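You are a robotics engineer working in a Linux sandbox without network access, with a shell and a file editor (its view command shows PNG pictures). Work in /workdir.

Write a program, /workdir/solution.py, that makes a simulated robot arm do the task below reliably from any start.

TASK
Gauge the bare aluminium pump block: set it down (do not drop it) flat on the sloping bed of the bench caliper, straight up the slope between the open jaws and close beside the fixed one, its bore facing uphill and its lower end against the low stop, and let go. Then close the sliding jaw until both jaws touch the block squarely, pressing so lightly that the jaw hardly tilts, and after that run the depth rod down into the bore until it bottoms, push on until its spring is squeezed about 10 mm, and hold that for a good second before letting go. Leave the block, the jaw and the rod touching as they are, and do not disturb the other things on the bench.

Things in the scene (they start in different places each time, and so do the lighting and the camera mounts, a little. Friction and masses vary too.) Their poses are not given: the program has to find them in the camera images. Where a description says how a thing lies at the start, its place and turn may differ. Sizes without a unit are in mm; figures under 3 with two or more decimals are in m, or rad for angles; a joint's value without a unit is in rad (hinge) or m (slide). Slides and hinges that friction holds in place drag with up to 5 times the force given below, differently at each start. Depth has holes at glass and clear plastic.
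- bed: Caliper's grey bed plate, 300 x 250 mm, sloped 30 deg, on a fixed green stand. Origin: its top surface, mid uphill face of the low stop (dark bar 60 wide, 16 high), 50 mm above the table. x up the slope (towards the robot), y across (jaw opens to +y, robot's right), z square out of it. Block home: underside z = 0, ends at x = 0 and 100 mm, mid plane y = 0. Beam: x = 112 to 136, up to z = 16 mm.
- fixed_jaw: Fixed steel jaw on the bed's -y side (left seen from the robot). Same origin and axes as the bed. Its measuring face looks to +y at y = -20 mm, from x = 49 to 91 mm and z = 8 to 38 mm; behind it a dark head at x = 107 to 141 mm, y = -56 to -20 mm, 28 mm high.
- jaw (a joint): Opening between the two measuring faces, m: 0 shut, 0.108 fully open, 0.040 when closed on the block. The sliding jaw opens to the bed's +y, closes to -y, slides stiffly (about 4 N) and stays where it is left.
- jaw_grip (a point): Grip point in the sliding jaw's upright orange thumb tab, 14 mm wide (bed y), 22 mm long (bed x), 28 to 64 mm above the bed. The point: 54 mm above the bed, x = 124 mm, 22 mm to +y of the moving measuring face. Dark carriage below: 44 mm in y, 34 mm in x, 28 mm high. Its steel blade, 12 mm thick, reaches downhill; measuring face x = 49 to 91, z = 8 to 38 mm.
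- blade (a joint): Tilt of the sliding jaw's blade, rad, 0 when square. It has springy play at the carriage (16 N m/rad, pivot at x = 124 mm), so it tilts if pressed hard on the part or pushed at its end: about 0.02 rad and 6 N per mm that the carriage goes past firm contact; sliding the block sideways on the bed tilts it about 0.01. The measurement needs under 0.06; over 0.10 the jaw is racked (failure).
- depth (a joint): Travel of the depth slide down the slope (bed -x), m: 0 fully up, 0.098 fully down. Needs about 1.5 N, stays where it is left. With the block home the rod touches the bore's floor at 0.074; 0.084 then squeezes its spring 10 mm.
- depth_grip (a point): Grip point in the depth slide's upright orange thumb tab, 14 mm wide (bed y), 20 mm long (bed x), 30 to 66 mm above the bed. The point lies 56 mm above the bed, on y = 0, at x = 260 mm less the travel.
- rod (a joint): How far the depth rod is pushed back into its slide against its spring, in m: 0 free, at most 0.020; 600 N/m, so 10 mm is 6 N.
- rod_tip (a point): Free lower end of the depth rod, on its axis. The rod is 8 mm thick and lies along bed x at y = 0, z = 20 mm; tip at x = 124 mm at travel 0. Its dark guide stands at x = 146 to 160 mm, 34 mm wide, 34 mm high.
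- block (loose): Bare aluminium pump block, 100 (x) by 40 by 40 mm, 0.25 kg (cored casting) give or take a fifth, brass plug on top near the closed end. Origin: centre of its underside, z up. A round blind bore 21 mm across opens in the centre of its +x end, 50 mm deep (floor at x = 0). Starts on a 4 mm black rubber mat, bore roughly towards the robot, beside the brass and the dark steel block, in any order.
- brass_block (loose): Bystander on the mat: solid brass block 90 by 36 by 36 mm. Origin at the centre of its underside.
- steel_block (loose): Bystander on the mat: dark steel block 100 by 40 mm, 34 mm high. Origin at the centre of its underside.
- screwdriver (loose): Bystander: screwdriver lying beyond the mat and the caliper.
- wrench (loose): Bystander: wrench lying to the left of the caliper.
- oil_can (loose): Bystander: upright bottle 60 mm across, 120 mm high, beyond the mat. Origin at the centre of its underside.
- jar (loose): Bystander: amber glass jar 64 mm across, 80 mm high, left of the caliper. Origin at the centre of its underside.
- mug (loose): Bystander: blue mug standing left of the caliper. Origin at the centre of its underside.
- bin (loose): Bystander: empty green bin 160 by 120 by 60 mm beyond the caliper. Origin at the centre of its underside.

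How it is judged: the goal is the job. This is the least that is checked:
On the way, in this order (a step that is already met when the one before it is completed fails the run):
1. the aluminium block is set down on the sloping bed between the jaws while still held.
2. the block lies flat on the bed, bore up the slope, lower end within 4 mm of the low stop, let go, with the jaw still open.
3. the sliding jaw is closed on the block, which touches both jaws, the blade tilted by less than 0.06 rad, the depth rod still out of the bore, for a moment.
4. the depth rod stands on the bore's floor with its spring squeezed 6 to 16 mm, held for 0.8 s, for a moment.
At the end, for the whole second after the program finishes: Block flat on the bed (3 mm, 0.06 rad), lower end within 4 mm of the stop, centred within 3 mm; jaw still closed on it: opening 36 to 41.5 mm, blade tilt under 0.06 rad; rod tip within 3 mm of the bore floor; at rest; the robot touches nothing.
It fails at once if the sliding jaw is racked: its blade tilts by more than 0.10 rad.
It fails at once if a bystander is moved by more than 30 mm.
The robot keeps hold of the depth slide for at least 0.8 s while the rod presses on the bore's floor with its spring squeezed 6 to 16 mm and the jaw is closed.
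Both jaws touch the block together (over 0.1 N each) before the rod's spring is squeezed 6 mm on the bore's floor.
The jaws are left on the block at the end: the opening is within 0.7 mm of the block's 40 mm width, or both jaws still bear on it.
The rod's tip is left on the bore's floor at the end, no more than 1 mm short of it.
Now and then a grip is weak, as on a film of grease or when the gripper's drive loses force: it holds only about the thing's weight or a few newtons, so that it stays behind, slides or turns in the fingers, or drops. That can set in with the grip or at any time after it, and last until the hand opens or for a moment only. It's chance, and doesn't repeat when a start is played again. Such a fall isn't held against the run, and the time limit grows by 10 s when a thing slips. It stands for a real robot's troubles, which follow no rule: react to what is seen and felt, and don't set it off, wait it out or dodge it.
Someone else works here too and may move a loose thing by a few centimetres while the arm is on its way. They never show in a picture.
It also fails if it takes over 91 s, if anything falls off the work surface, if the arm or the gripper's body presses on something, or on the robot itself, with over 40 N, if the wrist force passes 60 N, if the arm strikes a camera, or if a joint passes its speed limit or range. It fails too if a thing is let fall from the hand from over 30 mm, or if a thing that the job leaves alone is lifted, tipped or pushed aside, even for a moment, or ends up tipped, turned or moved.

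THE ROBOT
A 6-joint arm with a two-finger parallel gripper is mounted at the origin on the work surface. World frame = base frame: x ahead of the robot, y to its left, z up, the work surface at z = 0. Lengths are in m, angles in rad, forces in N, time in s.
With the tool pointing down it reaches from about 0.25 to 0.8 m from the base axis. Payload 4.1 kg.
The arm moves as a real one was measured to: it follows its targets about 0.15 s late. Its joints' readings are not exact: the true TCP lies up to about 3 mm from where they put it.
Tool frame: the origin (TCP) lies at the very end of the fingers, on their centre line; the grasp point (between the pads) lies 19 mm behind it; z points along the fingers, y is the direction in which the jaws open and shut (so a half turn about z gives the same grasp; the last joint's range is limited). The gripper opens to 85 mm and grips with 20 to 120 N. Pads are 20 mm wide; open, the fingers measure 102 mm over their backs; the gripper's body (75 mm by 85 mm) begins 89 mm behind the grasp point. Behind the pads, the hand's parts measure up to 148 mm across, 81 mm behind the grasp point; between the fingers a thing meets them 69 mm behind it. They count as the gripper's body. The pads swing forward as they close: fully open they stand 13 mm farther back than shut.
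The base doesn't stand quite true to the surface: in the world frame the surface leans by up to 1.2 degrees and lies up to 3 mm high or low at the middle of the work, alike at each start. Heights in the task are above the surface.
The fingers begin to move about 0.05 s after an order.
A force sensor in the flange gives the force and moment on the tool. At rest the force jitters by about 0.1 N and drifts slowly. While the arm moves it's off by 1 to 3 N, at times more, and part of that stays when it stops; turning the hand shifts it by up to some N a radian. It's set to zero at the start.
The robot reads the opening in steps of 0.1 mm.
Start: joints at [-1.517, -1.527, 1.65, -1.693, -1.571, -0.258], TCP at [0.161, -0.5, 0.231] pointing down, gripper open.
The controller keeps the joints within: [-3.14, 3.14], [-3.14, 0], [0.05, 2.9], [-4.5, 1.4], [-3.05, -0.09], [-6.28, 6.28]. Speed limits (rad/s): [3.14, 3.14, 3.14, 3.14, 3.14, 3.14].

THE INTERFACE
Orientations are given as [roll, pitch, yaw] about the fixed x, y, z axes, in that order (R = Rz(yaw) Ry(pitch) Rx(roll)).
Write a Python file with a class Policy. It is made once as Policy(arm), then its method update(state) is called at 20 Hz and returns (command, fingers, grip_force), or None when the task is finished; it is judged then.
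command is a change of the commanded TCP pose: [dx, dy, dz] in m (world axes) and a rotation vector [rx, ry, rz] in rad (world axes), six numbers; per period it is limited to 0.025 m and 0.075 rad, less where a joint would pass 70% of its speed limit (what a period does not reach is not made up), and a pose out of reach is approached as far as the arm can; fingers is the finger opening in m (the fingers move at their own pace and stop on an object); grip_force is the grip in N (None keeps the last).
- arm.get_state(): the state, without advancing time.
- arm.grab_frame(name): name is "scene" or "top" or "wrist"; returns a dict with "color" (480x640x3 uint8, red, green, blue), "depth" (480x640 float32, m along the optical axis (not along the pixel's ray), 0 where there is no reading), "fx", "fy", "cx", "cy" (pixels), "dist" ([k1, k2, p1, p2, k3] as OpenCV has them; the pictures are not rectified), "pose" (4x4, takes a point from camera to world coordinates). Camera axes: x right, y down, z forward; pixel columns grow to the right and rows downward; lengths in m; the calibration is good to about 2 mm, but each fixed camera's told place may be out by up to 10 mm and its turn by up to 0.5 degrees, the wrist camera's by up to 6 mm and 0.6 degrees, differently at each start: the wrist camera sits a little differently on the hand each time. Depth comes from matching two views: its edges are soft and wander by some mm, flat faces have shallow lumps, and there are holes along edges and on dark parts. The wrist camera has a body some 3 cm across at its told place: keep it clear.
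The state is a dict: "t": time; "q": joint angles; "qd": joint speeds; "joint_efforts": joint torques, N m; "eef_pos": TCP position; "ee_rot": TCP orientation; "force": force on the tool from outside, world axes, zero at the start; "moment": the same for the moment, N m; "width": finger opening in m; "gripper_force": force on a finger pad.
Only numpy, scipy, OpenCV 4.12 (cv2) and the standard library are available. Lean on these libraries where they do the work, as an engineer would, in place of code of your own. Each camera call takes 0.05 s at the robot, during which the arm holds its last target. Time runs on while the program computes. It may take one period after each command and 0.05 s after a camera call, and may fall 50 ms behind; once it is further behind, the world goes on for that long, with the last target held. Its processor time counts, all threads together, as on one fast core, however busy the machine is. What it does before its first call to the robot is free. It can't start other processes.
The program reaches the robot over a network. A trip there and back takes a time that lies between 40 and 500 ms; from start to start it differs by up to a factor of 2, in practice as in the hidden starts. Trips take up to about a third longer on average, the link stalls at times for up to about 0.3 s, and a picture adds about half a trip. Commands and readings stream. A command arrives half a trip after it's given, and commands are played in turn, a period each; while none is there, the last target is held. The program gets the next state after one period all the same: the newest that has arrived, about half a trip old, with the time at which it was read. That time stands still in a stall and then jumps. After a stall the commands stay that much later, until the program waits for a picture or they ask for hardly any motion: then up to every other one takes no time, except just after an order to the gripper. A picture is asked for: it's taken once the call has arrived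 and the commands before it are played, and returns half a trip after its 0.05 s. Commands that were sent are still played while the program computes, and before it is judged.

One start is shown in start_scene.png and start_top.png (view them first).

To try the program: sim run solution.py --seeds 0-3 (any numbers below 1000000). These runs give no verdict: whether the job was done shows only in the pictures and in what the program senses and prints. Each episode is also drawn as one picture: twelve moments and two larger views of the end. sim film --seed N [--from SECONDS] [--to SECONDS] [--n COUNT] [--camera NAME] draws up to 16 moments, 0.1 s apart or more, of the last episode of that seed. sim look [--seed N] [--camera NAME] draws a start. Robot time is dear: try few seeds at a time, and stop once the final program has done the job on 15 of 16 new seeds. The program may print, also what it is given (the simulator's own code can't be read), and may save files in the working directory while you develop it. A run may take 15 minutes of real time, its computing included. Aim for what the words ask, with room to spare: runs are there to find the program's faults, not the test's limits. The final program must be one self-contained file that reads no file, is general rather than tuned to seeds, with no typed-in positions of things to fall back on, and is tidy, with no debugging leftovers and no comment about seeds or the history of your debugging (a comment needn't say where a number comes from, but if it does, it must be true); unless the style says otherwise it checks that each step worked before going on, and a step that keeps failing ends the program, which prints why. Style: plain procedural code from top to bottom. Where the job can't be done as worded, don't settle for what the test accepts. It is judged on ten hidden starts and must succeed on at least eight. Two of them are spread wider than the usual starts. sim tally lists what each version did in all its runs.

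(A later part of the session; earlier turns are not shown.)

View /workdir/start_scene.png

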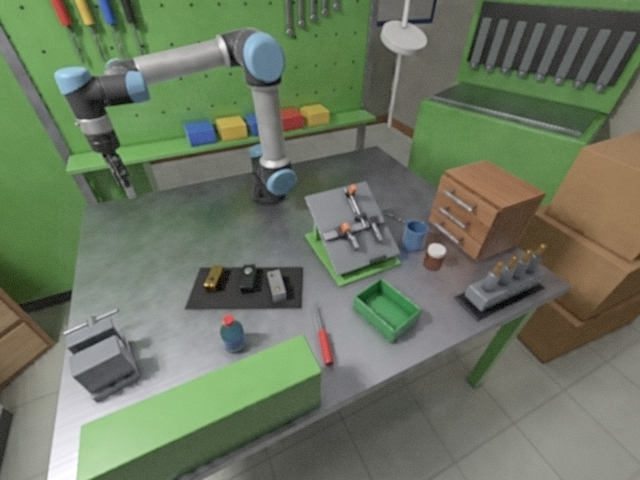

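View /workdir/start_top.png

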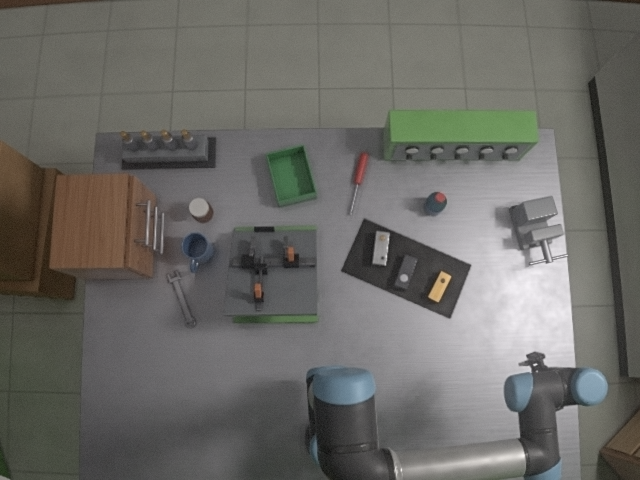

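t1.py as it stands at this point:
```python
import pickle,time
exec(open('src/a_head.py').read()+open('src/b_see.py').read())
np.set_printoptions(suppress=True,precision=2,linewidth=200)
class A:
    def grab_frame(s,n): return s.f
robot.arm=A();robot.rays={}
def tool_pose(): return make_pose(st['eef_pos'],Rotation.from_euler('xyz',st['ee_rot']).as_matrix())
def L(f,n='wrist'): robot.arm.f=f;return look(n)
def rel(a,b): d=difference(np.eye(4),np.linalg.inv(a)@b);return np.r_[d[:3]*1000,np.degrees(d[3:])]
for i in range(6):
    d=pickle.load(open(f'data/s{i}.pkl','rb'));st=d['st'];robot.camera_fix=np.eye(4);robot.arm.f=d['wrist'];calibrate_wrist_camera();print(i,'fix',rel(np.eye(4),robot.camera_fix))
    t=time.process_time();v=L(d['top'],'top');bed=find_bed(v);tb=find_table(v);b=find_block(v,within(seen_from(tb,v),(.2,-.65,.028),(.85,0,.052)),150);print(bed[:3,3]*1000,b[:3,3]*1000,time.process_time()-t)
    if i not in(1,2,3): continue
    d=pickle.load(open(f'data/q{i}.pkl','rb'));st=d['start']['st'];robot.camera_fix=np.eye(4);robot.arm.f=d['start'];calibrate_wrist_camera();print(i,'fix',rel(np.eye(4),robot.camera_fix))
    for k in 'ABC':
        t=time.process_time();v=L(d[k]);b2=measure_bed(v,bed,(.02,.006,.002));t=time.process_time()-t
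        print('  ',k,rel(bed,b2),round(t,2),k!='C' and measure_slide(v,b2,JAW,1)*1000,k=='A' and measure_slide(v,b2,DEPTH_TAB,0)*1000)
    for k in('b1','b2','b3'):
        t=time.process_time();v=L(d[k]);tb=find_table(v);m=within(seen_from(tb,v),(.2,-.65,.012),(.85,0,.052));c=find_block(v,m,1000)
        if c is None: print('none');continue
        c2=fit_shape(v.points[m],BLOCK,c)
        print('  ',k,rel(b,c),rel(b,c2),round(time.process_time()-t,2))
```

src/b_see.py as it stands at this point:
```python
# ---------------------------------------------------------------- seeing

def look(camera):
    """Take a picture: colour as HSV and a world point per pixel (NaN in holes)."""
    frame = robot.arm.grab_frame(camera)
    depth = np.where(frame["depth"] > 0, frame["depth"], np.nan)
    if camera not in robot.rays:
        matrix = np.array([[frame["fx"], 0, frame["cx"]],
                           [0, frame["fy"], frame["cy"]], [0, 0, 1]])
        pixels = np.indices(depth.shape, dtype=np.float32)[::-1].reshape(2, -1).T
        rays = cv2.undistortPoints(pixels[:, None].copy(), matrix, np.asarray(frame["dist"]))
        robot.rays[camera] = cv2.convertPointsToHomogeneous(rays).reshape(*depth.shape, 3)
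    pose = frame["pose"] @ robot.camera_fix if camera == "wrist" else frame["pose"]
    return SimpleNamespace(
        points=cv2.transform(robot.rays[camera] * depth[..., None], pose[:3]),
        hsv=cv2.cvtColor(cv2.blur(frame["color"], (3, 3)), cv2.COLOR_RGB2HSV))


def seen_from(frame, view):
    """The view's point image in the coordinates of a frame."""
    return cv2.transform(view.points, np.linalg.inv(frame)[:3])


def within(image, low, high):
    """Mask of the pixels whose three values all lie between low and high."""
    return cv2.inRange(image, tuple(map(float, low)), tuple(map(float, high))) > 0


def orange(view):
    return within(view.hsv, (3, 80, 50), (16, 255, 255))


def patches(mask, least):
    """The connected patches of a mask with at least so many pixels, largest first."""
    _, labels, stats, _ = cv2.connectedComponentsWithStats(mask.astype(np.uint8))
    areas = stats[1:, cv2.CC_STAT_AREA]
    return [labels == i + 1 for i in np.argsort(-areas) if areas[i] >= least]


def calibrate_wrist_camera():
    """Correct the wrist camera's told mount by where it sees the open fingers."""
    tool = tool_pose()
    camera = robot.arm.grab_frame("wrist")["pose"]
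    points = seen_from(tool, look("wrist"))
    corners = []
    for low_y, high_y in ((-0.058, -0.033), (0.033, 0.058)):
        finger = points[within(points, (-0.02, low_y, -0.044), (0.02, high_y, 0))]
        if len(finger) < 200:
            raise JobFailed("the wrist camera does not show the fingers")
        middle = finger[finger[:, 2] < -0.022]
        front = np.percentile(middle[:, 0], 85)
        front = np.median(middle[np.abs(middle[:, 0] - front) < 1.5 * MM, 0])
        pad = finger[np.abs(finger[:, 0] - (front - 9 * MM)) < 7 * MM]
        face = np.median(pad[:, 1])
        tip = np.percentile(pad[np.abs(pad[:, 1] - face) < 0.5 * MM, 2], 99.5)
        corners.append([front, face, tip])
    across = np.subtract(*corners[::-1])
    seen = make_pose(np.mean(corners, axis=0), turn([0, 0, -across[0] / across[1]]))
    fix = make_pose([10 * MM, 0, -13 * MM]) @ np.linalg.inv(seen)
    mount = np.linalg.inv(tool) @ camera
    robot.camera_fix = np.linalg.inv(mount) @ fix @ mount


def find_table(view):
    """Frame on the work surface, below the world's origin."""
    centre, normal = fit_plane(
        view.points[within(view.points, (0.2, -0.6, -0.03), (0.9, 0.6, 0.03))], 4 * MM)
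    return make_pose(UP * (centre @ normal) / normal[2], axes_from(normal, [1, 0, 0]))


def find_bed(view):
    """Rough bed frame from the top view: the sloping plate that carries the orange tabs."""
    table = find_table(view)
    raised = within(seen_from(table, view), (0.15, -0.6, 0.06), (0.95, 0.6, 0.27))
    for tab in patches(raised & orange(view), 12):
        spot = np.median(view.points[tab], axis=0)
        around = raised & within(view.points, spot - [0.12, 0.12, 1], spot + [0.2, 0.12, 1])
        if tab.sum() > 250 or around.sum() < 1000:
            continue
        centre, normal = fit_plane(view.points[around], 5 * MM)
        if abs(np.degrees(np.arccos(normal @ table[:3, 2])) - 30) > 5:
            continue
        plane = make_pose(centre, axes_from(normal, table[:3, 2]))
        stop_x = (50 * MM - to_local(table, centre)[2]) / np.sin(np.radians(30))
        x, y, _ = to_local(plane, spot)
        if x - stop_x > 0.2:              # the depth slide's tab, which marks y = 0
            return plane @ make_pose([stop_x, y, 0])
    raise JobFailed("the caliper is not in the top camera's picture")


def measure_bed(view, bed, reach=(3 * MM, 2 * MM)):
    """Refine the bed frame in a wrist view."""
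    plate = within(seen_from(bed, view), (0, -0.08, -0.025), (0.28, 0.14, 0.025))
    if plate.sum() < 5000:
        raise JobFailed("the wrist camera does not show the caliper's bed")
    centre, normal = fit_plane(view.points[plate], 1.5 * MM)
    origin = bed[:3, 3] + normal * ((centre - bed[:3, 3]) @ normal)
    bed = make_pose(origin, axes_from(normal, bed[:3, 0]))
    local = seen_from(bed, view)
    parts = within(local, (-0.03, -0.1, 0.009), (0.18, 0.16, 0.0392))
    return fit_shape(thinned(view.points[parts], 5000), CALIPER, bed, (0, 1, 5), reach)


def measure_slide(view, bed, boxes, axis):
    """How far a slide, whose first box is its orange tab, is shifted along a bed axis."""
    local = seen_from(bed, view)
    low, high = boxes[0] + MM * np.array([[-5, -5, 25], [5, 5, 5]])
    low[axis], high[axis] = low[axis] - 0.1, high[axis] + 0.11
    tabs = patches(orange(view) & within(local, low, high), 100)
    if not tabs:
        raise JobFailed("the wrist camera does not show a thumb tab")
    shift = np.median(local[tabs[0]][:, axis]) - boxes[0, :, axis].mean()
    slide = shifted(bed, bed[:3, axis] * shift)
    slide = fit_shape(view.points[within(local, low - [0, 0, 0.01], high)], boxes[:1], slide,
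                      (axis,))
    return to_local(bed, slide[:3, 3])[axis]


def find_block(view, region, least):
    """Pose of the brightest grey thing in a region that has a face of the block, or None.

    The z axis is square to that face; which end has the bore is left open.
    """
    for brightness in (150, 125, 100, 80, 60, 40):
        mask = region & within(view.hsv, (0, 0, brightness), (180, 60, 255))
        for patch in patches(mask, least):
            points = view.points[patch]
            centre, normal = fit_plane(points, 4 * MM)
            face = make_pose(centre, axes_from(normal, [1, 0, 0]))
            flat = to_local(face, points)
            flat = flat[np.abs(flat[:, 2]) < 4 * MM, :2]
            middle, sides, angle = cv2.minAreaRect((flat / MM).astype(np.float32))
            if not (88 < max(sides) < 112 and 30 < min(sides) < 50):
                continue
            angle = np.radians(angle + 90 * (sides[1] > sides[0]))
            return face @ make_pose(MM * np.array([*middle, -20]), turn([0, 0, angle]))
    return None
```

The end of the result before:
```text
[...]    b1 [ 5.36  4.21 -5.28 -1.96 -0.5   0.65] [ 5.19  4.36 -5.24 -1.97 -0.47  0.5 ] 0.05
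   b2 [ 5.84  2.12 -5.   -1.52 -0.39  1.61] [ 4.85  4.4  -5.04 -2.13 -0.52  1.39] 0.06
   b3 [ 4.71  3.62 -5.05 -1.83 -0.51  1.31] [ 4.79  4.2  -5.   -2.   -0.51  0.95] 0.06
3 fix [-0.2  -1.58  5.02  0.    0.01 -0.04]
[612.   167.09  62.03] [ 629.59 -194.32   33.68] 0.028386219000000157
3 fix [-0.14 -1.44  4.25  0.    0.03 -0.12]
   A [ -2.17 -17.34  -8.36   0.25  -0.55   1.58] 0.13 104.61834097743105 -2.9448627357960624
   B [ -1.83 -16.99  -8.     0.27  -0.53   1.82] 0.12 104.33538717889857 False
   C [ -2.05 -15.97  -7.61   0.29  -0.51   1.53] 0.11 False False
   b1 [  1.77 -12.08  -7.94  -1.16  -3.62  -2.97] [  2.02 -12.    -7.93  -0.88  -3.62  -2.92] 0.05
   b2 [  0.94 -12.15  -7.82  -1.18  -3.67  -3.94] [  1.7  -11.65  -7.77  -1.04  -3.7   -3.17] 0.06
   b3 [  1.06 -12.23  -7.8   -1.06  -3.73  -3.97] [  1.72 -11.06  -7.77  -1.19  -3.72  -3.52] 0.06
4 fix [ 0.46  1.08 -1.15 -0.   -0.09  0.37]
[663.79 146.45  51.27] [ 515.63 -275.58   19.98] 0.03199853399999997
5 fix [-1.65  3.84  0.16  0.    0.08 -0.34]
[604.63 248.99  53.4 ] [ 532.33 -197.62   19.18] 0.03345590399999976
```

```bash
cd /workdir; python3 - <<'E'
s=open('src/b_see.py').read()
s=s.replace("def measure_bed(view, bed, reach=(3 * MM, 2 * MM)):","def measure_bed(view, bed):")
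s=s.replace('''    local = seen_from(bed, view)
    parts = within(local, (-0.03, -0.1, 0.009), (0.18, 0.16, 0.0392))
    return fit_shape(thinned(view.points[parts], 5000), CALIPER, bed, (0, 1, 5), reach)
''','''    local = seen_from(bed, view)
    parts = thinned(local[within(local, (-0.03, -0.1, 0.009), (0.18, 0.16, 0.0392))], 5000)
    sample = thinned(parts, 500)
    shifts = MM * np.mgrid[-24:25:4, -28:29:4, 0:1].reshape(3, -1).T
    shift = min(shifts, key=lambda s: np.abs(box_distance(sample - s, CALIPER)).clip(0, 0.003).sum())
    return bed @ fit_shape(parts, CALIPER, make_pose(shift), (0, 1, 5), (4 * MM, 2 * MM))
''')
s+='''def measure_held_block(view, held):
    """Refine the block's pose in the tool frame; also the share of it that is seen there."""
    local = seen_from(tool_pose(), view)
    between = local[within(local, (-0.1, -0.016, -0.06), (0.1, 0.016, 0.08))]
    held = fit_shape(between, BLOCK, held, (0, 2, 3, 4))
    return held, (np.abs(box_distance(to_local(held, between), BLOCK)) < MM).sum()


'''
open('src/b_see.py','w').write(s)
E
cat > src/c_move.py <<'E'
# ---------------------------------------------------------------- moving and feeling

def tool_pose():
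    return make_pose(robot.state["eef_pos"],
                     Rotation.from_euler("xyz", robot.state["ee_rot"]).as_matrix())


def command(pose):
    step = difference(robot.target, pose)
    robot.target = pose
    yield step, robot.fingers, robot.grip_force


def wait(seconds):
    """Hold still; returns the mean force meanwhile."""
    forces = []
    for _ in range(round(seconds / PERIOD)):
        yield from command(robot.target)
        forces.append(robot.state["force"])
    return np.mean(forces, axis=0)


def settle():
    """Wait for the arm to reach its target; returns whether it did."""
    for _ in range(24):
        if near(tool_pose(), robot.target, 0.3 * MM, 0.002):
            return True
        yield from wait(PERIOD)
    return False


def path_through(poses, speed):
    """One pose per period from the present target, with soft ends and rounded corners."""
    poses = np.array([robot.target, *poses])
    legs = np.array([difference(a, b) for a, b in zip(poses, poses[1:])])
    durations = np.maximum(np.linalg.norm(legs[:, :3], axis=1) / speed,
                           np.linalg.norm(legs[:, 3:], axis=1) / 1.2)
    times = np.concatenate([[0], np.cumsum(durations + 1e-6)])
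    window = np.hanning(11 if speed > 0.15 else 7)[1:-1]
    margin = PERIOD * (len(window) // 2)
    ticks = np.arange(PERIOD - margin, times[-1] + margin + PERIOD, PERIOD).clip(0, times[-1])
    samples = np.column_stack([np.interp(ticks, times, poses[:, i, 3]) for i in range(3)] + [ticks])
    samples = convolve1d(samples, window / window.sum(), axis=0, mode="nearest")
    rotations = Slerp(times, Rotation.from_matrix(poses[:, :3, :3]))(samples[:, 3].clip(0, times[-1]))
    return list(map(make_pose, samples[:, :3], rotations.as_matrix()))


def move(*poses, speed=0.35, force_limit=15.0):
    """Move through the poses and come to rest; backs off and returns False if blocked."""
    free_force = robot.state["force"]
    for pose in path_through(poses, speed):
        yield from command(pose)
        if np.linalg.norm(robot.state["force"] - free_force) > force_limit:
            print("blocked")
            yield from command(tool_pose())
            yield from wait(0.5)
            raise JobFailed("blocked")
    yield from settle()
    return True


def creep(direction, distance, speed, force, free_force):
    """Advance slowly until the force against the motion has risen by so much."""
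    for _ in range(round(distance / speed / PERIOD)):
        yield from command(shifted(robot.target, direction * speed * PERIOD))
        if (free_force - robot.state["force"]) @ direction > force:
            return True
    return False


def touch(direction, distance, back_off):
    free_force = yield from wait(0.2)
    felt = yield from creep(direction, distance, 3 * MM, 3.0, free_force)
    lead = (robot.target[:3, 3] - robot.state["eef_pos"]) @ direction
    yield from command(shifted(robot.target, -direction * (lead + back_off)))
    yield from wait(0.35)
    return felt


def set_fingers(width, force=None):
    """Order a finger opening and wait until the fingers stand still; returns their opening."""
    robot.fingers, robot.grip_force = width, force
    yield from wait(0.3)
    before = robot.state
    for _ in range(15):
        yield from wait(0.1)
        if robot.state["t"] > before["t"] and abs(robot.state["width"] - before["width"]) < 0.3 * MM:
            break
        before = robot.state
    return robot.state["width"]


E
cat > src/d_job.py <<'E'
def job():
    calibrate_wrist_camera()
    view = look("top")
    table, bed = find_table(view), find_bed(view)
    block = find_block(view, within(seen_from(table, view), (.2,-.65,.028),(.85,0,.052)), 150)
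    survey = hand_at(bed, MM * np.array([150, 25, 105]))
    yield from move(shifted(survey, [0, -0.2, 0.05]), survey)
    view = look("wrist"); bed = measure_bed(view, bed)
    mark('bed', bed[:3,3]/MM)
    block = make_pose(block[:3,3], axes_from(UP, -block[:3,0]*np.sign(block[0,0])))
    hover = hand_at(block, BLOCK_GRIP + [0.015,0,0.075])
    yield from move(shifted(survey, [0, -0.2, 0.03]), hover)
    view = look("wrist"); table = find_table(view)
    m = within(seen_from(table, view),(.2,-.65,.012),(.85,0,.052))
    block = fit_shape(view.points[m], BLOCK, find_block(view, m, 1000))
    block = make_pose(block[:3,3], axes_from(table[:3,2], -block[:3,0]*np.sign(block[0,0])))
    robot.fingers = 0.058
    grip = hand_at(block, BLOCK_GRIP)
    yield from move(shifted(grip, UP*0.045), speed=0.15)
    look("wrist")
    yield from move(grip, speed=0.08)
    mark('grip', (yield from set_fingers(0.03, 80)))
    held = np.linalg.inv(grip) @ block
    h2, n = measure_held_block(look("wrist"), held); mark('held', rel(held,h2), n)
    yield from move(shifted(grip, UP*0.012), speed=0.08)
    h2, n = measure_held_block(look("wrist"), held); mark('held', rel(held,h2), n)
    if not near(held,h2,.003,.05): raise JobFailed('slip')
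    def over(x,y,z): return bed @ make_pose(BLOCK_HOME + MM*np.array([x,y,z])) @ np.linalg.inv(held)
    yield from move(shifted(grip, UP*0.09), over(0,190,60), over(0,5,55), speed=0.3)
    h2, n = measure_held_block(look("wrist"), held); mark('held', rel(held,h2), n)
    if not near(held,h2,.003,.05): raise JobFailed('slip')
    held = h2
    yield from move(over(3,3.5,45), over(3,3.5,3), speed=0.06)
    for axis in (2,1,0):
        mark('touch')
        felt = yield from touch(-bed[:3,axis], 0.008, 0.5*MM)
        mark('touched', felt, rel(bed@make_pose(BLOCK_HOME), tool_pose()@held))
    yield from touch(-bed[:3,2], 0.003, 0)
    look("wrist")
    mark('release')
    yield from set_fingers(0.056)
    yield from move(shifted(robot.target, bed[:3,2]*0.06), speed=0.12)
    robot.fingers = FULLY_OPEN
    yield from move(hand_at(bed, MM * np.array([150, 40, 100])), speed=0.25)
    view = look("wrist"); b2 = measure_bed(view, bed); mark('bed', rel(bed,b2)); bed = b2
    def where(view, bed):
        l = seen_from(bed, view)
        return rel(make_pose(BLOCK_HOME), fit_shape(l[within(l,(-.01,-.018,.026),(.106,.018,.05))|within(l,(-.01,-.03,.02),(.045,.03,.05))], BLOCK, make_pose(BLOCK_HOME)))
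    opening = measure_slide(view, bed, JAW, 1); mark('opening', opening, where(view,bed))
    def jaw(o,z=0): return hand_at(bed, [0.120, o+0.002, 0.042+z])
    robot.fingers = 0.032
    yield from move(jaw(opening,0.035), jaw(opening), speed=0.1)
    mark('grip')
    mark('grip', (yield from set_fingers(0.0, 40)))
    look("wrist")
    yield from move(jaw(0.046), speed=0.04, force_limit=35)
    mark('creep')
    F=[]
    for i in range(20):
        yield from command(shifted(robot.target, -bed[:3,1]*0.002*PERIOD)); F.append(robot.state['force'])
    felt = yield from creep(-bed[:3,1], 0.0065, 0.002, 4.0, np.mean(F[10:],0))
    mark('closed', felt, to_local(bed, robot.state['eef_pos'])/MM)
    yield from wait(0.8)
    look("wrist")
    mark('release')
    yield from set_fingers(0.032)
    yield from move(jaw(0.04,0.035), speed=0.12)
    robot.fingers = FULLY_OPEN
    yield from move(hand_at(bed, MM * np.array([225, 10, 105])), speed=0.25)
    view = look("wrist"); b2 = measure_bed(view, bed); mark('bed', rel(bed,b2)); bed = b2
    travel = -measure_slide(view, bed, DEPTH_TAB, 0)
    mark('opening', measure_slide(view, bed, JAW, 1), travel, where(view,bed))
    def rod(t,z=0): return hand_at(bed, [0.256-t, 0, 0.044+z])
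    robot.fingers = 0.032
    yield from move(rod(travel,0.035), rod(travel), speed=0.1)
    mark('grip')
    mark('grip', (yield from set_fingers(0.0, 60)))
    look("wrist")
    yield from move(rod(0.064), speed=0.04, force_limit=35)
    mark('creep')
    yield from move(rod(0.084), speed=0.01, force_limit=35)
    mark('hold')
    view = look("wrist"); mark('travel', -measure_slide(view, bed, DEPTH_TAB, 0))
    yield from wait(1.3)
    yield from move(rod(0.077), speed=0.015, force_limit=35)
    mark('release')
    yield from set_fingers(0.032)
    yield from move(rod(0.077,0.035), speed=0.12)
    robot.fingers = FULLY_OPEN
    yield from move(hand_at(bed, MM * np.array([170, 15, 105])), speed=0.1)
    view = look("wrist"); b2 = measure_bed(view, bed); mark('bed', rel(bed,b2)); bed = b2
    mark('end', measure_slide(view, bed, JAW, 1), -measure_slide(view, bed, DEPTH_TAB, 0), where(view,bed))
    LOG['bed']=bed


E
cat > src/e_policy.py <<'E'
class Policy:
    def __init__(self, arm):
        robot.arm = arm
        robot.state = arm.get_state()
        robot.target = tool_pose()
        robot.fingers, robot.grip_force = FULLY_OPEN, None
        robot.rays = {}
        robot.camera_fix = np.eye(4)
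        self.commands = job()

    def update(self, state):
        robot.state = state
        try:
            return next(self.commands, None)
        except JobFailed as failure:
            print(f"Stopped: {failure}.")
            return None
E
cat > src/z_dev.py <<'E'


import pickle, traceback
np.set_printoptions(suppress=True, precision=2, linewidth=200)
LOG = dict(states=[], frames=[], marks=[])
def rel(a,b):
    d=difference(np.eye(4),np.linalg.inv(a)@b);return np.r_[d[:3]*1000,np.degrees(d[3:])]
def mark(*a):
    print('%.1f'%robot.state['t'], *[round(float(x),4) if isinstance(x,(float,np.floating)) else x for x in a]); LOG['marks'].append((len(LOG['states']), str(a[0])))
class Spy:
    def __init__(s, arm): s.arm = arm
    def get_state(s): return s.arm.get_state()
    def grab_frame(s, n):
        f = s.arm.grab_frame(n); LOG['frames'].append(dict(f, name=n, st=robot.state)); return f
Base = Policy
class Policy(Base):
    def __init__(s, arm): Base.__init__(s, Spy(arm))
    def update(s, st):
        try: out = Base.update(s, st)
        except Exception:
            print(traceback.format_exc()); out = None
        LOG['states'].append((st, robot.target, robot.fingers))
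        if out is None or ((st['t'] > 90 or np.linalg.norm(st['force']) > 45) and 'fix' not in LOG):
            LOG['fix'] = robot.camera_fix
            name = 'data/r_%d.pkl' % int([f for f in LOG['frames'] if f['name']=='top'][0]['pose'][0,3]*1e6)
            print(name); pickle.dump(LOG, open(name, 'wb'))
        return out
E
cat src/[a-z]_*.py > dev.py; sim run dev.py --seeds 1-2
```

```text
seed 1: ran (11.14 s)
  peaks (forces smoothed over 0.04 s; joint_speed as a share of its limit): {'wrist_N': 21.52, 'joint_speed': 0.51}
  printed:
    3.6 bed [691.65 185.3   54.98]
    8.8 grip 0.0368
    8.8 held [-4.69 -0.   -1.01 -0.33  0.47  0.  ] 9429
    blocked
    Stopped: blocked.
    data/r_229013.pkl
seed 2: ran (11.12 s)
  peaks (forces smoothed over 0.04 s; joint_speed as a share of its limit): {'wrist_N': 19.72, 'joint_speed': 0.45}
  printed:
    3.7 bed [660.72 196.08  53.19]
    8.8 grip 0.0368
    8.8 held [-4.33  0.   -0.72  0.22  0.35 -0.  ] 9101
    blocked
    Stopped: blocked.
    data/r_243677.pkl
seed 1 drawn, picture: /workdir/pics/film_11_1.png
seed 2 drawn, picture: /workdir/pics/film_11_2.png
2 run
```

```bash
cd /workdir; cat > dump.py <<'E'
import pickle,sys,numpy as np
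np.set_printoptions(suppress=True,linewidth=200)
d=pickle.load(open(f'data/r_{sys.argv[1]}.pkl','rb'));a,b=map(float,sys.argv[2:4]);k=int(sys.argv[4]) if len(sys.argv)>4 else 1
B=d.get('bed',np.eye(4));R=B[:3,:3];M=dict(d['marks'])
for i,(s,T,w) in enumerate(d['states']):
    if a<=s['t']<=b and (i%k==0 or i in M): print('%.2f'%s['t'],((s['eef_pos']-B[:3,3])@R*1000).round(2),((T[:3,3]-s['eef_pos'])@R*1000).round(2),(s['force']@R).round(1),(s['moment']@R).round(2),round(s['width']*1000,1),round(s['gripper_force'],1),M.get(i,''))
E
cat > frames.py <<'E'
import pickle,sys,numpy as np,cv2
d=pickle.load(open(f'data/r_{sys.argv[1]}.pkl','rb'));a,b=map(float,sys.argv[2:4])
I=[cv2.putText(f['color'][...,::-1].copy(),'%.1f'%f['st']['t'],(5,25),0,.8,(0,255,255),2) for f in d['frames'] if a<=f['st']['t']<=b]
while len(I)%3: I.append(I[0]*0)
im=np.vstack([np.hstack(I[i:i+3]) for i in range(0,len(I),3)]);cv2.imwrite('pics/f.png',cv2.resize(im,None,fx=.8,fy=.8,interpolation=cv2.INTER_AREA))
E
python3 dump.py 243677 7.9 10; python3 frames.py 243677 3 10
```

View /workdir/pics/f.png

```text
7.90 [ 528.5  -263.79   31.16] [ -0.05   0.04 -17.83] [-1.   0.4  0.6] [ 0.32  0.47 -0.  ] 58.0 0.0 
7.95 [ 528.5  -263.8    27.19] [ -0.05   0.04 -14.44] [-0.6  0.8  0.9] [0.32 0.47 0.01] 58.0 0.0 
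8.00 [ 528.49 -263.8    23.33] [ -0.03   0.04 -10.67] [0.1 0.9 1. ] [ 0.33  0.47 -0.01] 58.0 0.0 
8.05 [ 528.43 -263.77   19.8 ] [ 0.02  0.02 -7.14] [-0.   1.5  0.8] [ 0.32  0.49 -0.01] 58.0 0.0 
8.10 [ 528.45 -263.76   17.05] [ 0.01  0.01 -4.39] [0.3 0.7 1.3] [ 0.33  0.48 -0.01] 58.0 0.0 
8.15 [ 528.39 -263.72   15.12] [ 0.07 -0.04 -2.46] [0.2 0.7 0.6] [ 0.33  0.49 -0.01] 58.0 0.0 
8.19 [ 528.37 -263.7    14.07] [ 0.08 -0.05 -1.4 ] [0.3 1.  0.2] [ 0.33  0.48 -0.  ] 58.0 0.0 
8.25 [ 528.38 -263.72   13.28] [ 0.07 -0.03 -0.61] [-0.3  1.2  0.6] [ 0.32  0.47 -0.01] 58.0 0.0 
8.29 [ 528.4  -263.72   13.  ] [ 0.06 -0.03 -0.33] [-0.2  1.3  0.5] [ 0.32  0.47 -0.01] 58.0 0.0 
8.34 [ 528.43 -263.74   12.82] [ 0.03 -0.02 -0.16] [-0.3  1.1  0.6] [ 0.33  0.46 -0.01] 58.0 0.0 
8.39 [ 528.44 -263.75   12.75] [ 0.01 -0.01 -0.09] [0.  1.  0.5] [ 0.31  0.47 -0.01] 58.0 0.0 
8.44 [ 528.43 -263.75   12.7 ] [ 0.02  0.   -0.04] [0.1 0.8 0.7] [ 0.31  0.46 -0.01] 58.0 0.0 
8.50 [ 528.44 -263.73   12.67] [ 0.01 -0.02 -0.  ] [0.1 1.  0.4] [ 0.32  0.47 -0.01] 55.5 0.0 
8.54 [ 528.45 -263.74   12.68] [ 0.01 -0.01 -0.01] [0.  1.  0.6] [ 0.31  0.46 -0.01] 49.5 0.0 
8.60 [ 528.48 -263.71   12.67] [-0.03 -0.04 -0.01] [ 5.5 12.   7.6] [ 2.72 -1.44  0.99] 40.9 4.2 
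8.65 [ 528.94 -263.75   13.43] [-0.48 -0.   -0.76] [-5.1  6.8 15.1] [1.4  0.71 0.22] 36.8 80.5 
8.69 [ 528.93 -263.74   13.42] [-0.48 -0.01 -0.76] [-4.6  5.9 12.3] [1.26 0.64 0.22] 36.8 80.2 
8.75 [ 528.93 -263.74   13.42] [-0.48 -0.01 -0.42] [-4.6  6.1 12.4] [1.29 0.66 0.21] 36.8 80.2 held
8.95 [ 528.92 -263.75   13.41] [-0.47 -0.    0.92] [-4.3  6.2 12.3] [1.29 0.66 0.21] 36.8 80.2 
9.00 [ 528.93 -263.74   13.42] [-0.48 -0.01  3.58] [-4.2  6.1 12.2] [1.29 0.65 0.2 ] 36.8 80.2 
9.05 [ 528.93 -263.74   13.45] [-0.47 -0.01  6.88] [-2.4  4.7  9.7] [1.09 0.38 0.21] 36.8 80.1 
9.10 [ 528.84 -263.7    13.55] [-0.39 -0.06  9.45] [1.7 1.1 0.8] [ 0.44 -0.02  0.05] 36.8 79.9 
9.15 [ 528.42 -263.62   13.89] [0. 0. 0.] [ 0.1  0.3 -2.7] [ 0.44  0.66 -0.01] 36.8 80.1 
9.20 [ 528.23 -263.56   15.26] [ 0.19 -0.07 -1.37] [ 0.   1.1 -3. ] [ 0.43  0.62 -0.01] 36.8 80.1 
9.24 [ 528.24 -263.58   17.1 ] [ 0.18 -0.05 -3.21] [ 0.2  1.2 -2.8] [0.42 0.6  0.  ] 36.8 80.1 
9.30 [ 528.54 -263.8    19.04] [-0.11  0.17 -5.15] [0.2 0.7 0.1] [ 0.33  0.45 -0.01] 36.8 80.1 
9.34 [ 528.59 -263.78   18.08] [-0.17  0.16 -4.2 ] [ 0.3  1.3 -1.2] [ 0.39  0.57 -0.  ] 36.8 80.1 
9.40 [ 528.36 -263.58   15.98] [ 0.07 -0.04 -2.09] [-0.2  1.2 -1.9] [ 0.44  0.62 -0.01] 36.8 80.1 
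9.45 [ 528.26 -263.5    14.83] [ 0.17 -0.13 -0.94] [-0.1  1.  -2. ] [0.43 0.62 0.01] 36.8 80.1 
9.50 [ 528.23 -263.48   14.22] [ 0.19 -0.15 -0.34] [ 0.1  0.9 -1.8] [ 0.42  0.61 -0.01] 36.8 80.1 
9.55 [ 528.23 -263.47   13.91] [ 0.19 -0.15 -0.02] [-0.2  1.  -1.5] [ 0.42  0.61 -0.  ] 36.8 80.1 
9.59 [ 528.24 -263.48   13.78] [ 0.19 -0.14  0.11] [-0.4  0.7 -1.5] [ 0.41  0.6  -0.01] 36.8 80.1 
9.62 [ 528.26 -263.49   13.76] [ 0.16 -0.13  0.13] [-0.2  0.9 -1.6] [ 0.41  0.6  -0.01] 36.8 80.1 
9.62 [ 528.26 -263.49   13.76] [ 0.16 -0.13  0.13] [-0.2  0.9 -1.6] [ 0.41  0.6  -0.01] 36.8 80.1
```

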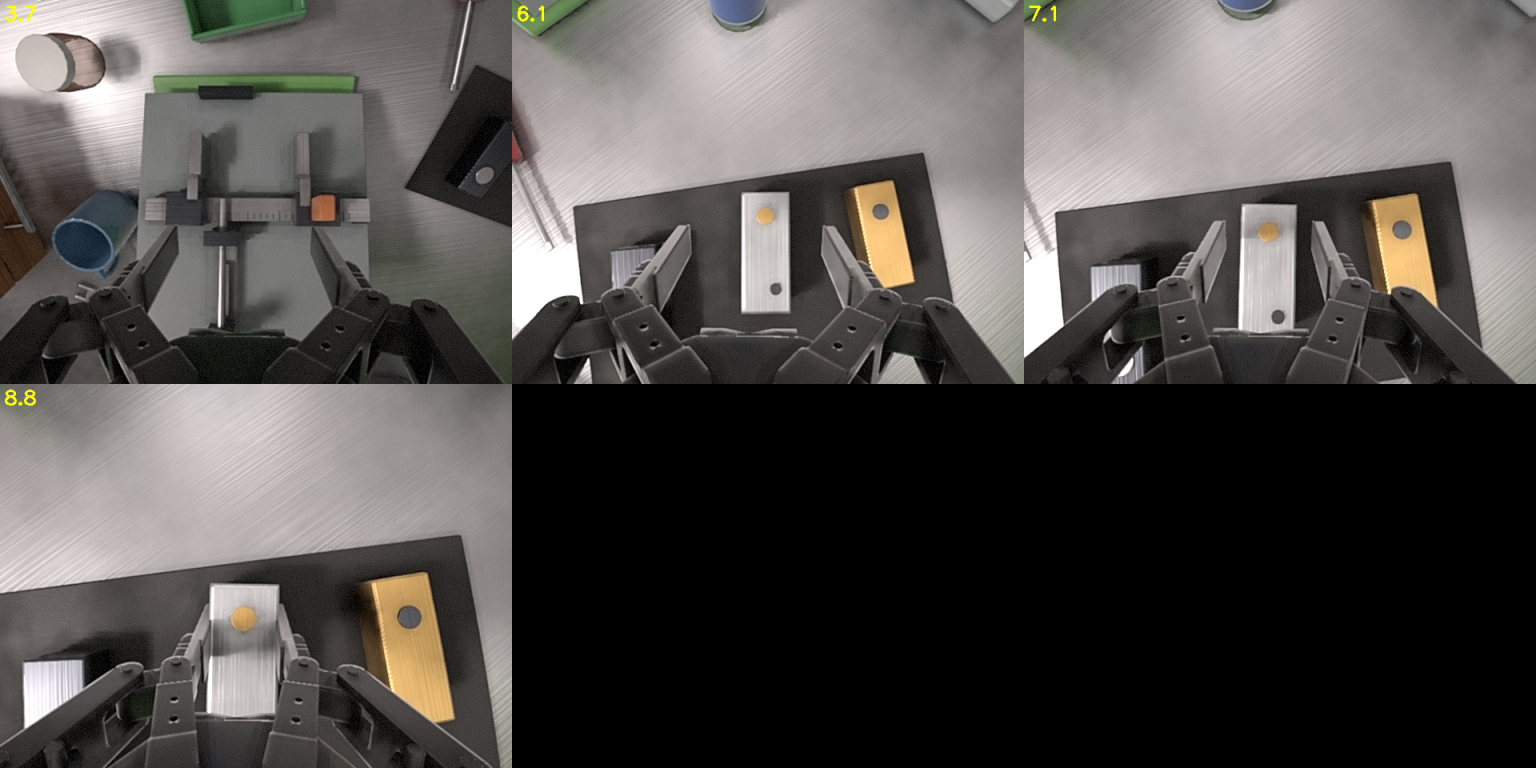

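```bash
cd /workdir; python3 - <<'E'
s=open('src/b_see.py').read()
s=s.replace('''    return held, (np.abs(box_distance(to_local(held, between), BLOCK)) < MM).sum()
''','''    top = to_local(held, between)
    top = top[(np.abs(top[:, 2] - 0.02) < 2 * MM) & (np.abs(top[:, 0]) < 0.08)]
    if len(top) < 100: return held, 0
    first, second = np.percentile(top[:, 0], (2, 4))
    return held @ make_pose([2 * first - second + 0.05, 0, 0]), len(top)
''')
open('src/b_see.py','w').write(s)
s=open('src/c_move.py').read()
s=s.replace('''        if np.linalg.norm(robot.state["force"] - free_force) > force_limit:''','''        force = robot.state["force"]
        if np.linalg.norm(force - free_force) > force_limit and force @ force > free_force @ free_force:''')
s=s.replace('''    robot.fingers, robot.grip_force = width, force
    yield from wait(0.3)
''','''    robot.grip_force = force
    start = robot.state["width"]
    for robot.fingers in np.linspace(start, width, 2 + int(abs(width - start) / (2 * MM)))[1:]:
        yield from wait(PERIOD)
    yield from wait(0.15)
''')
open('src/c_move.py','w').write(s)
s=open('src/d_job.py').read()
s=s.replace("set_fingers(0.0, ","set_fingers(0.006, ")
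open('src/d_job.py','w').write(s)
E
cat src/[a-z]_*.py > dev.py; sim run dev.py --seeds 1-2
```

```text
seed 1: ran (55.48 s, 0.28 s of it while the program computed)
  peaks (forces smoothed over 0.04 s; joint_speed as a share of its limit): {'wrist_N': 22.7, 'joint_speed': 0.51}
  printed:
    3.6 bed [691.65 185.3   54.98]
    9.3 grip 0.0368
    9.3 held [ 0.02 -0.   -1.04 -0.24  0.42  0.  ] 10663
    10.2 held [-0.02 -0.   -1.12 -0.34  0.59  0.  ] 10653
    13.1 held [-0.01 -0.   -1.29 -0.22  0.67  0.  ] 10570
    14.6 touch
    16.6 touched True [ 2.98  3.46 -0.01 -0.   -0.02  0.  ]
    16.6 touch
    18.9 touched True [ 2.97 -0.14  0.12 -0.01 -0.02 -0.  ]
    18.9 touch
    20.8 touched True [ 0.49 -0.05  0.13 -0.   -0.02  0.  ]
    21.8 release
    25.1 bed [-0.35  0.54 -0.04 -0.03 -0.02  0.09]
    25.1 opening 0.0907 [-0.16  0.99 -0.09  0.2  -0.06  1.44]
    27.0 grip
    27.9 grip 0.0117
    30.6 creep
    34.9 closed False [120.21  41.68  42.34]
    35.7 release
    38.8 bed [ 0.42 -0.07 -0.23 -0.   -0.01  0.01]
    38.8 opening 0.04 0.0121 [ 0.95 -0.43 -0.21  0.2   0.04  1.08]
    40.4 grip
    41.3 grip 0.0105
    44.2 creep
    47.6 hold
    47.6 travel 0.0832
    51.0 release
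    53.8 bed [-0.26 -0.3   0.31  0.01  0.04  0.06]
    53.8 end 0.0402 0.0764 [ 0.04 -1.34 -0.22  0.23 -0.1  -1.47]
    data/r_229013.pkl
seed 2: ran (54.69 s, 0.22 s of it while the program computed)
  peaks (forces smoothed over 0.04 s; joint_speed as a share of its limit): {'wrist_N': 19.22, 'joint_speed': 0.45}
  printed:
    3.7 bed [660.72 196.08  53.19]
    9.3 grip 0.0369
    9.3 held [ 0.25 -0.   -0.76  0.09  0.34 -0.  ] 10355
    10.6 held [ 0.19  0.   -0.93 -0.07  0.56  0.  ] 10341
    13.4 held [ 0.09  0.   -0.94 -0.01  0.52  0.  ] 10295
    14.9 touch
    16.5 touched True [ 2.96  3.54  0.88  0.   -0.02 -0.  ]
    16.5 touch
    18.7 touched True [ 2.97  0.15  0.92  0.   -0.02 -0.  ]
    18.7 touch
    20.5 touched True [ 0.9   0.12  0.89  0.01 -0.05  0.01]
    21.5 release
    24.8 bed [ 0.01  0.14 -0.09 -0.02 -0.02 -0.12]
    24.8 opening 0.0926 [-0.23  1.8   0.2   0.04 -0.01  0.96]
    26.6 grip
    27.5 grip 0.0118
    30.2 creep
    34.5 closed False [119.95  41.47  42.78]
    35.3 release
    38.4 bed [-0.4  -0.81  0.34 -0.01  0.    0.06]
    38.4 opening 0.0409 0.0099 [ 0.23 -0.06  0.19  0.07 -0.02  0.19]
    39.9 grip
    40.8 grip 0.0106
    43.8 creep
    47.2 hold
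    47.2 travel 0.084
    50.6 release
    53.1 bed [ 0.07 -0.03 -0.   -0.01  0.01  0.15]
    53.1 end 0.0405 0.0775 [-0.15  0.38  0.16  0.06 -0.02  0.45]
    data/r_243677.pkl
seed 1 drawn, picture: /workdir/pics/film_13_1.png
seed 2 drawn, picture: /workdir/pics/film_13_2.png
2 run
```

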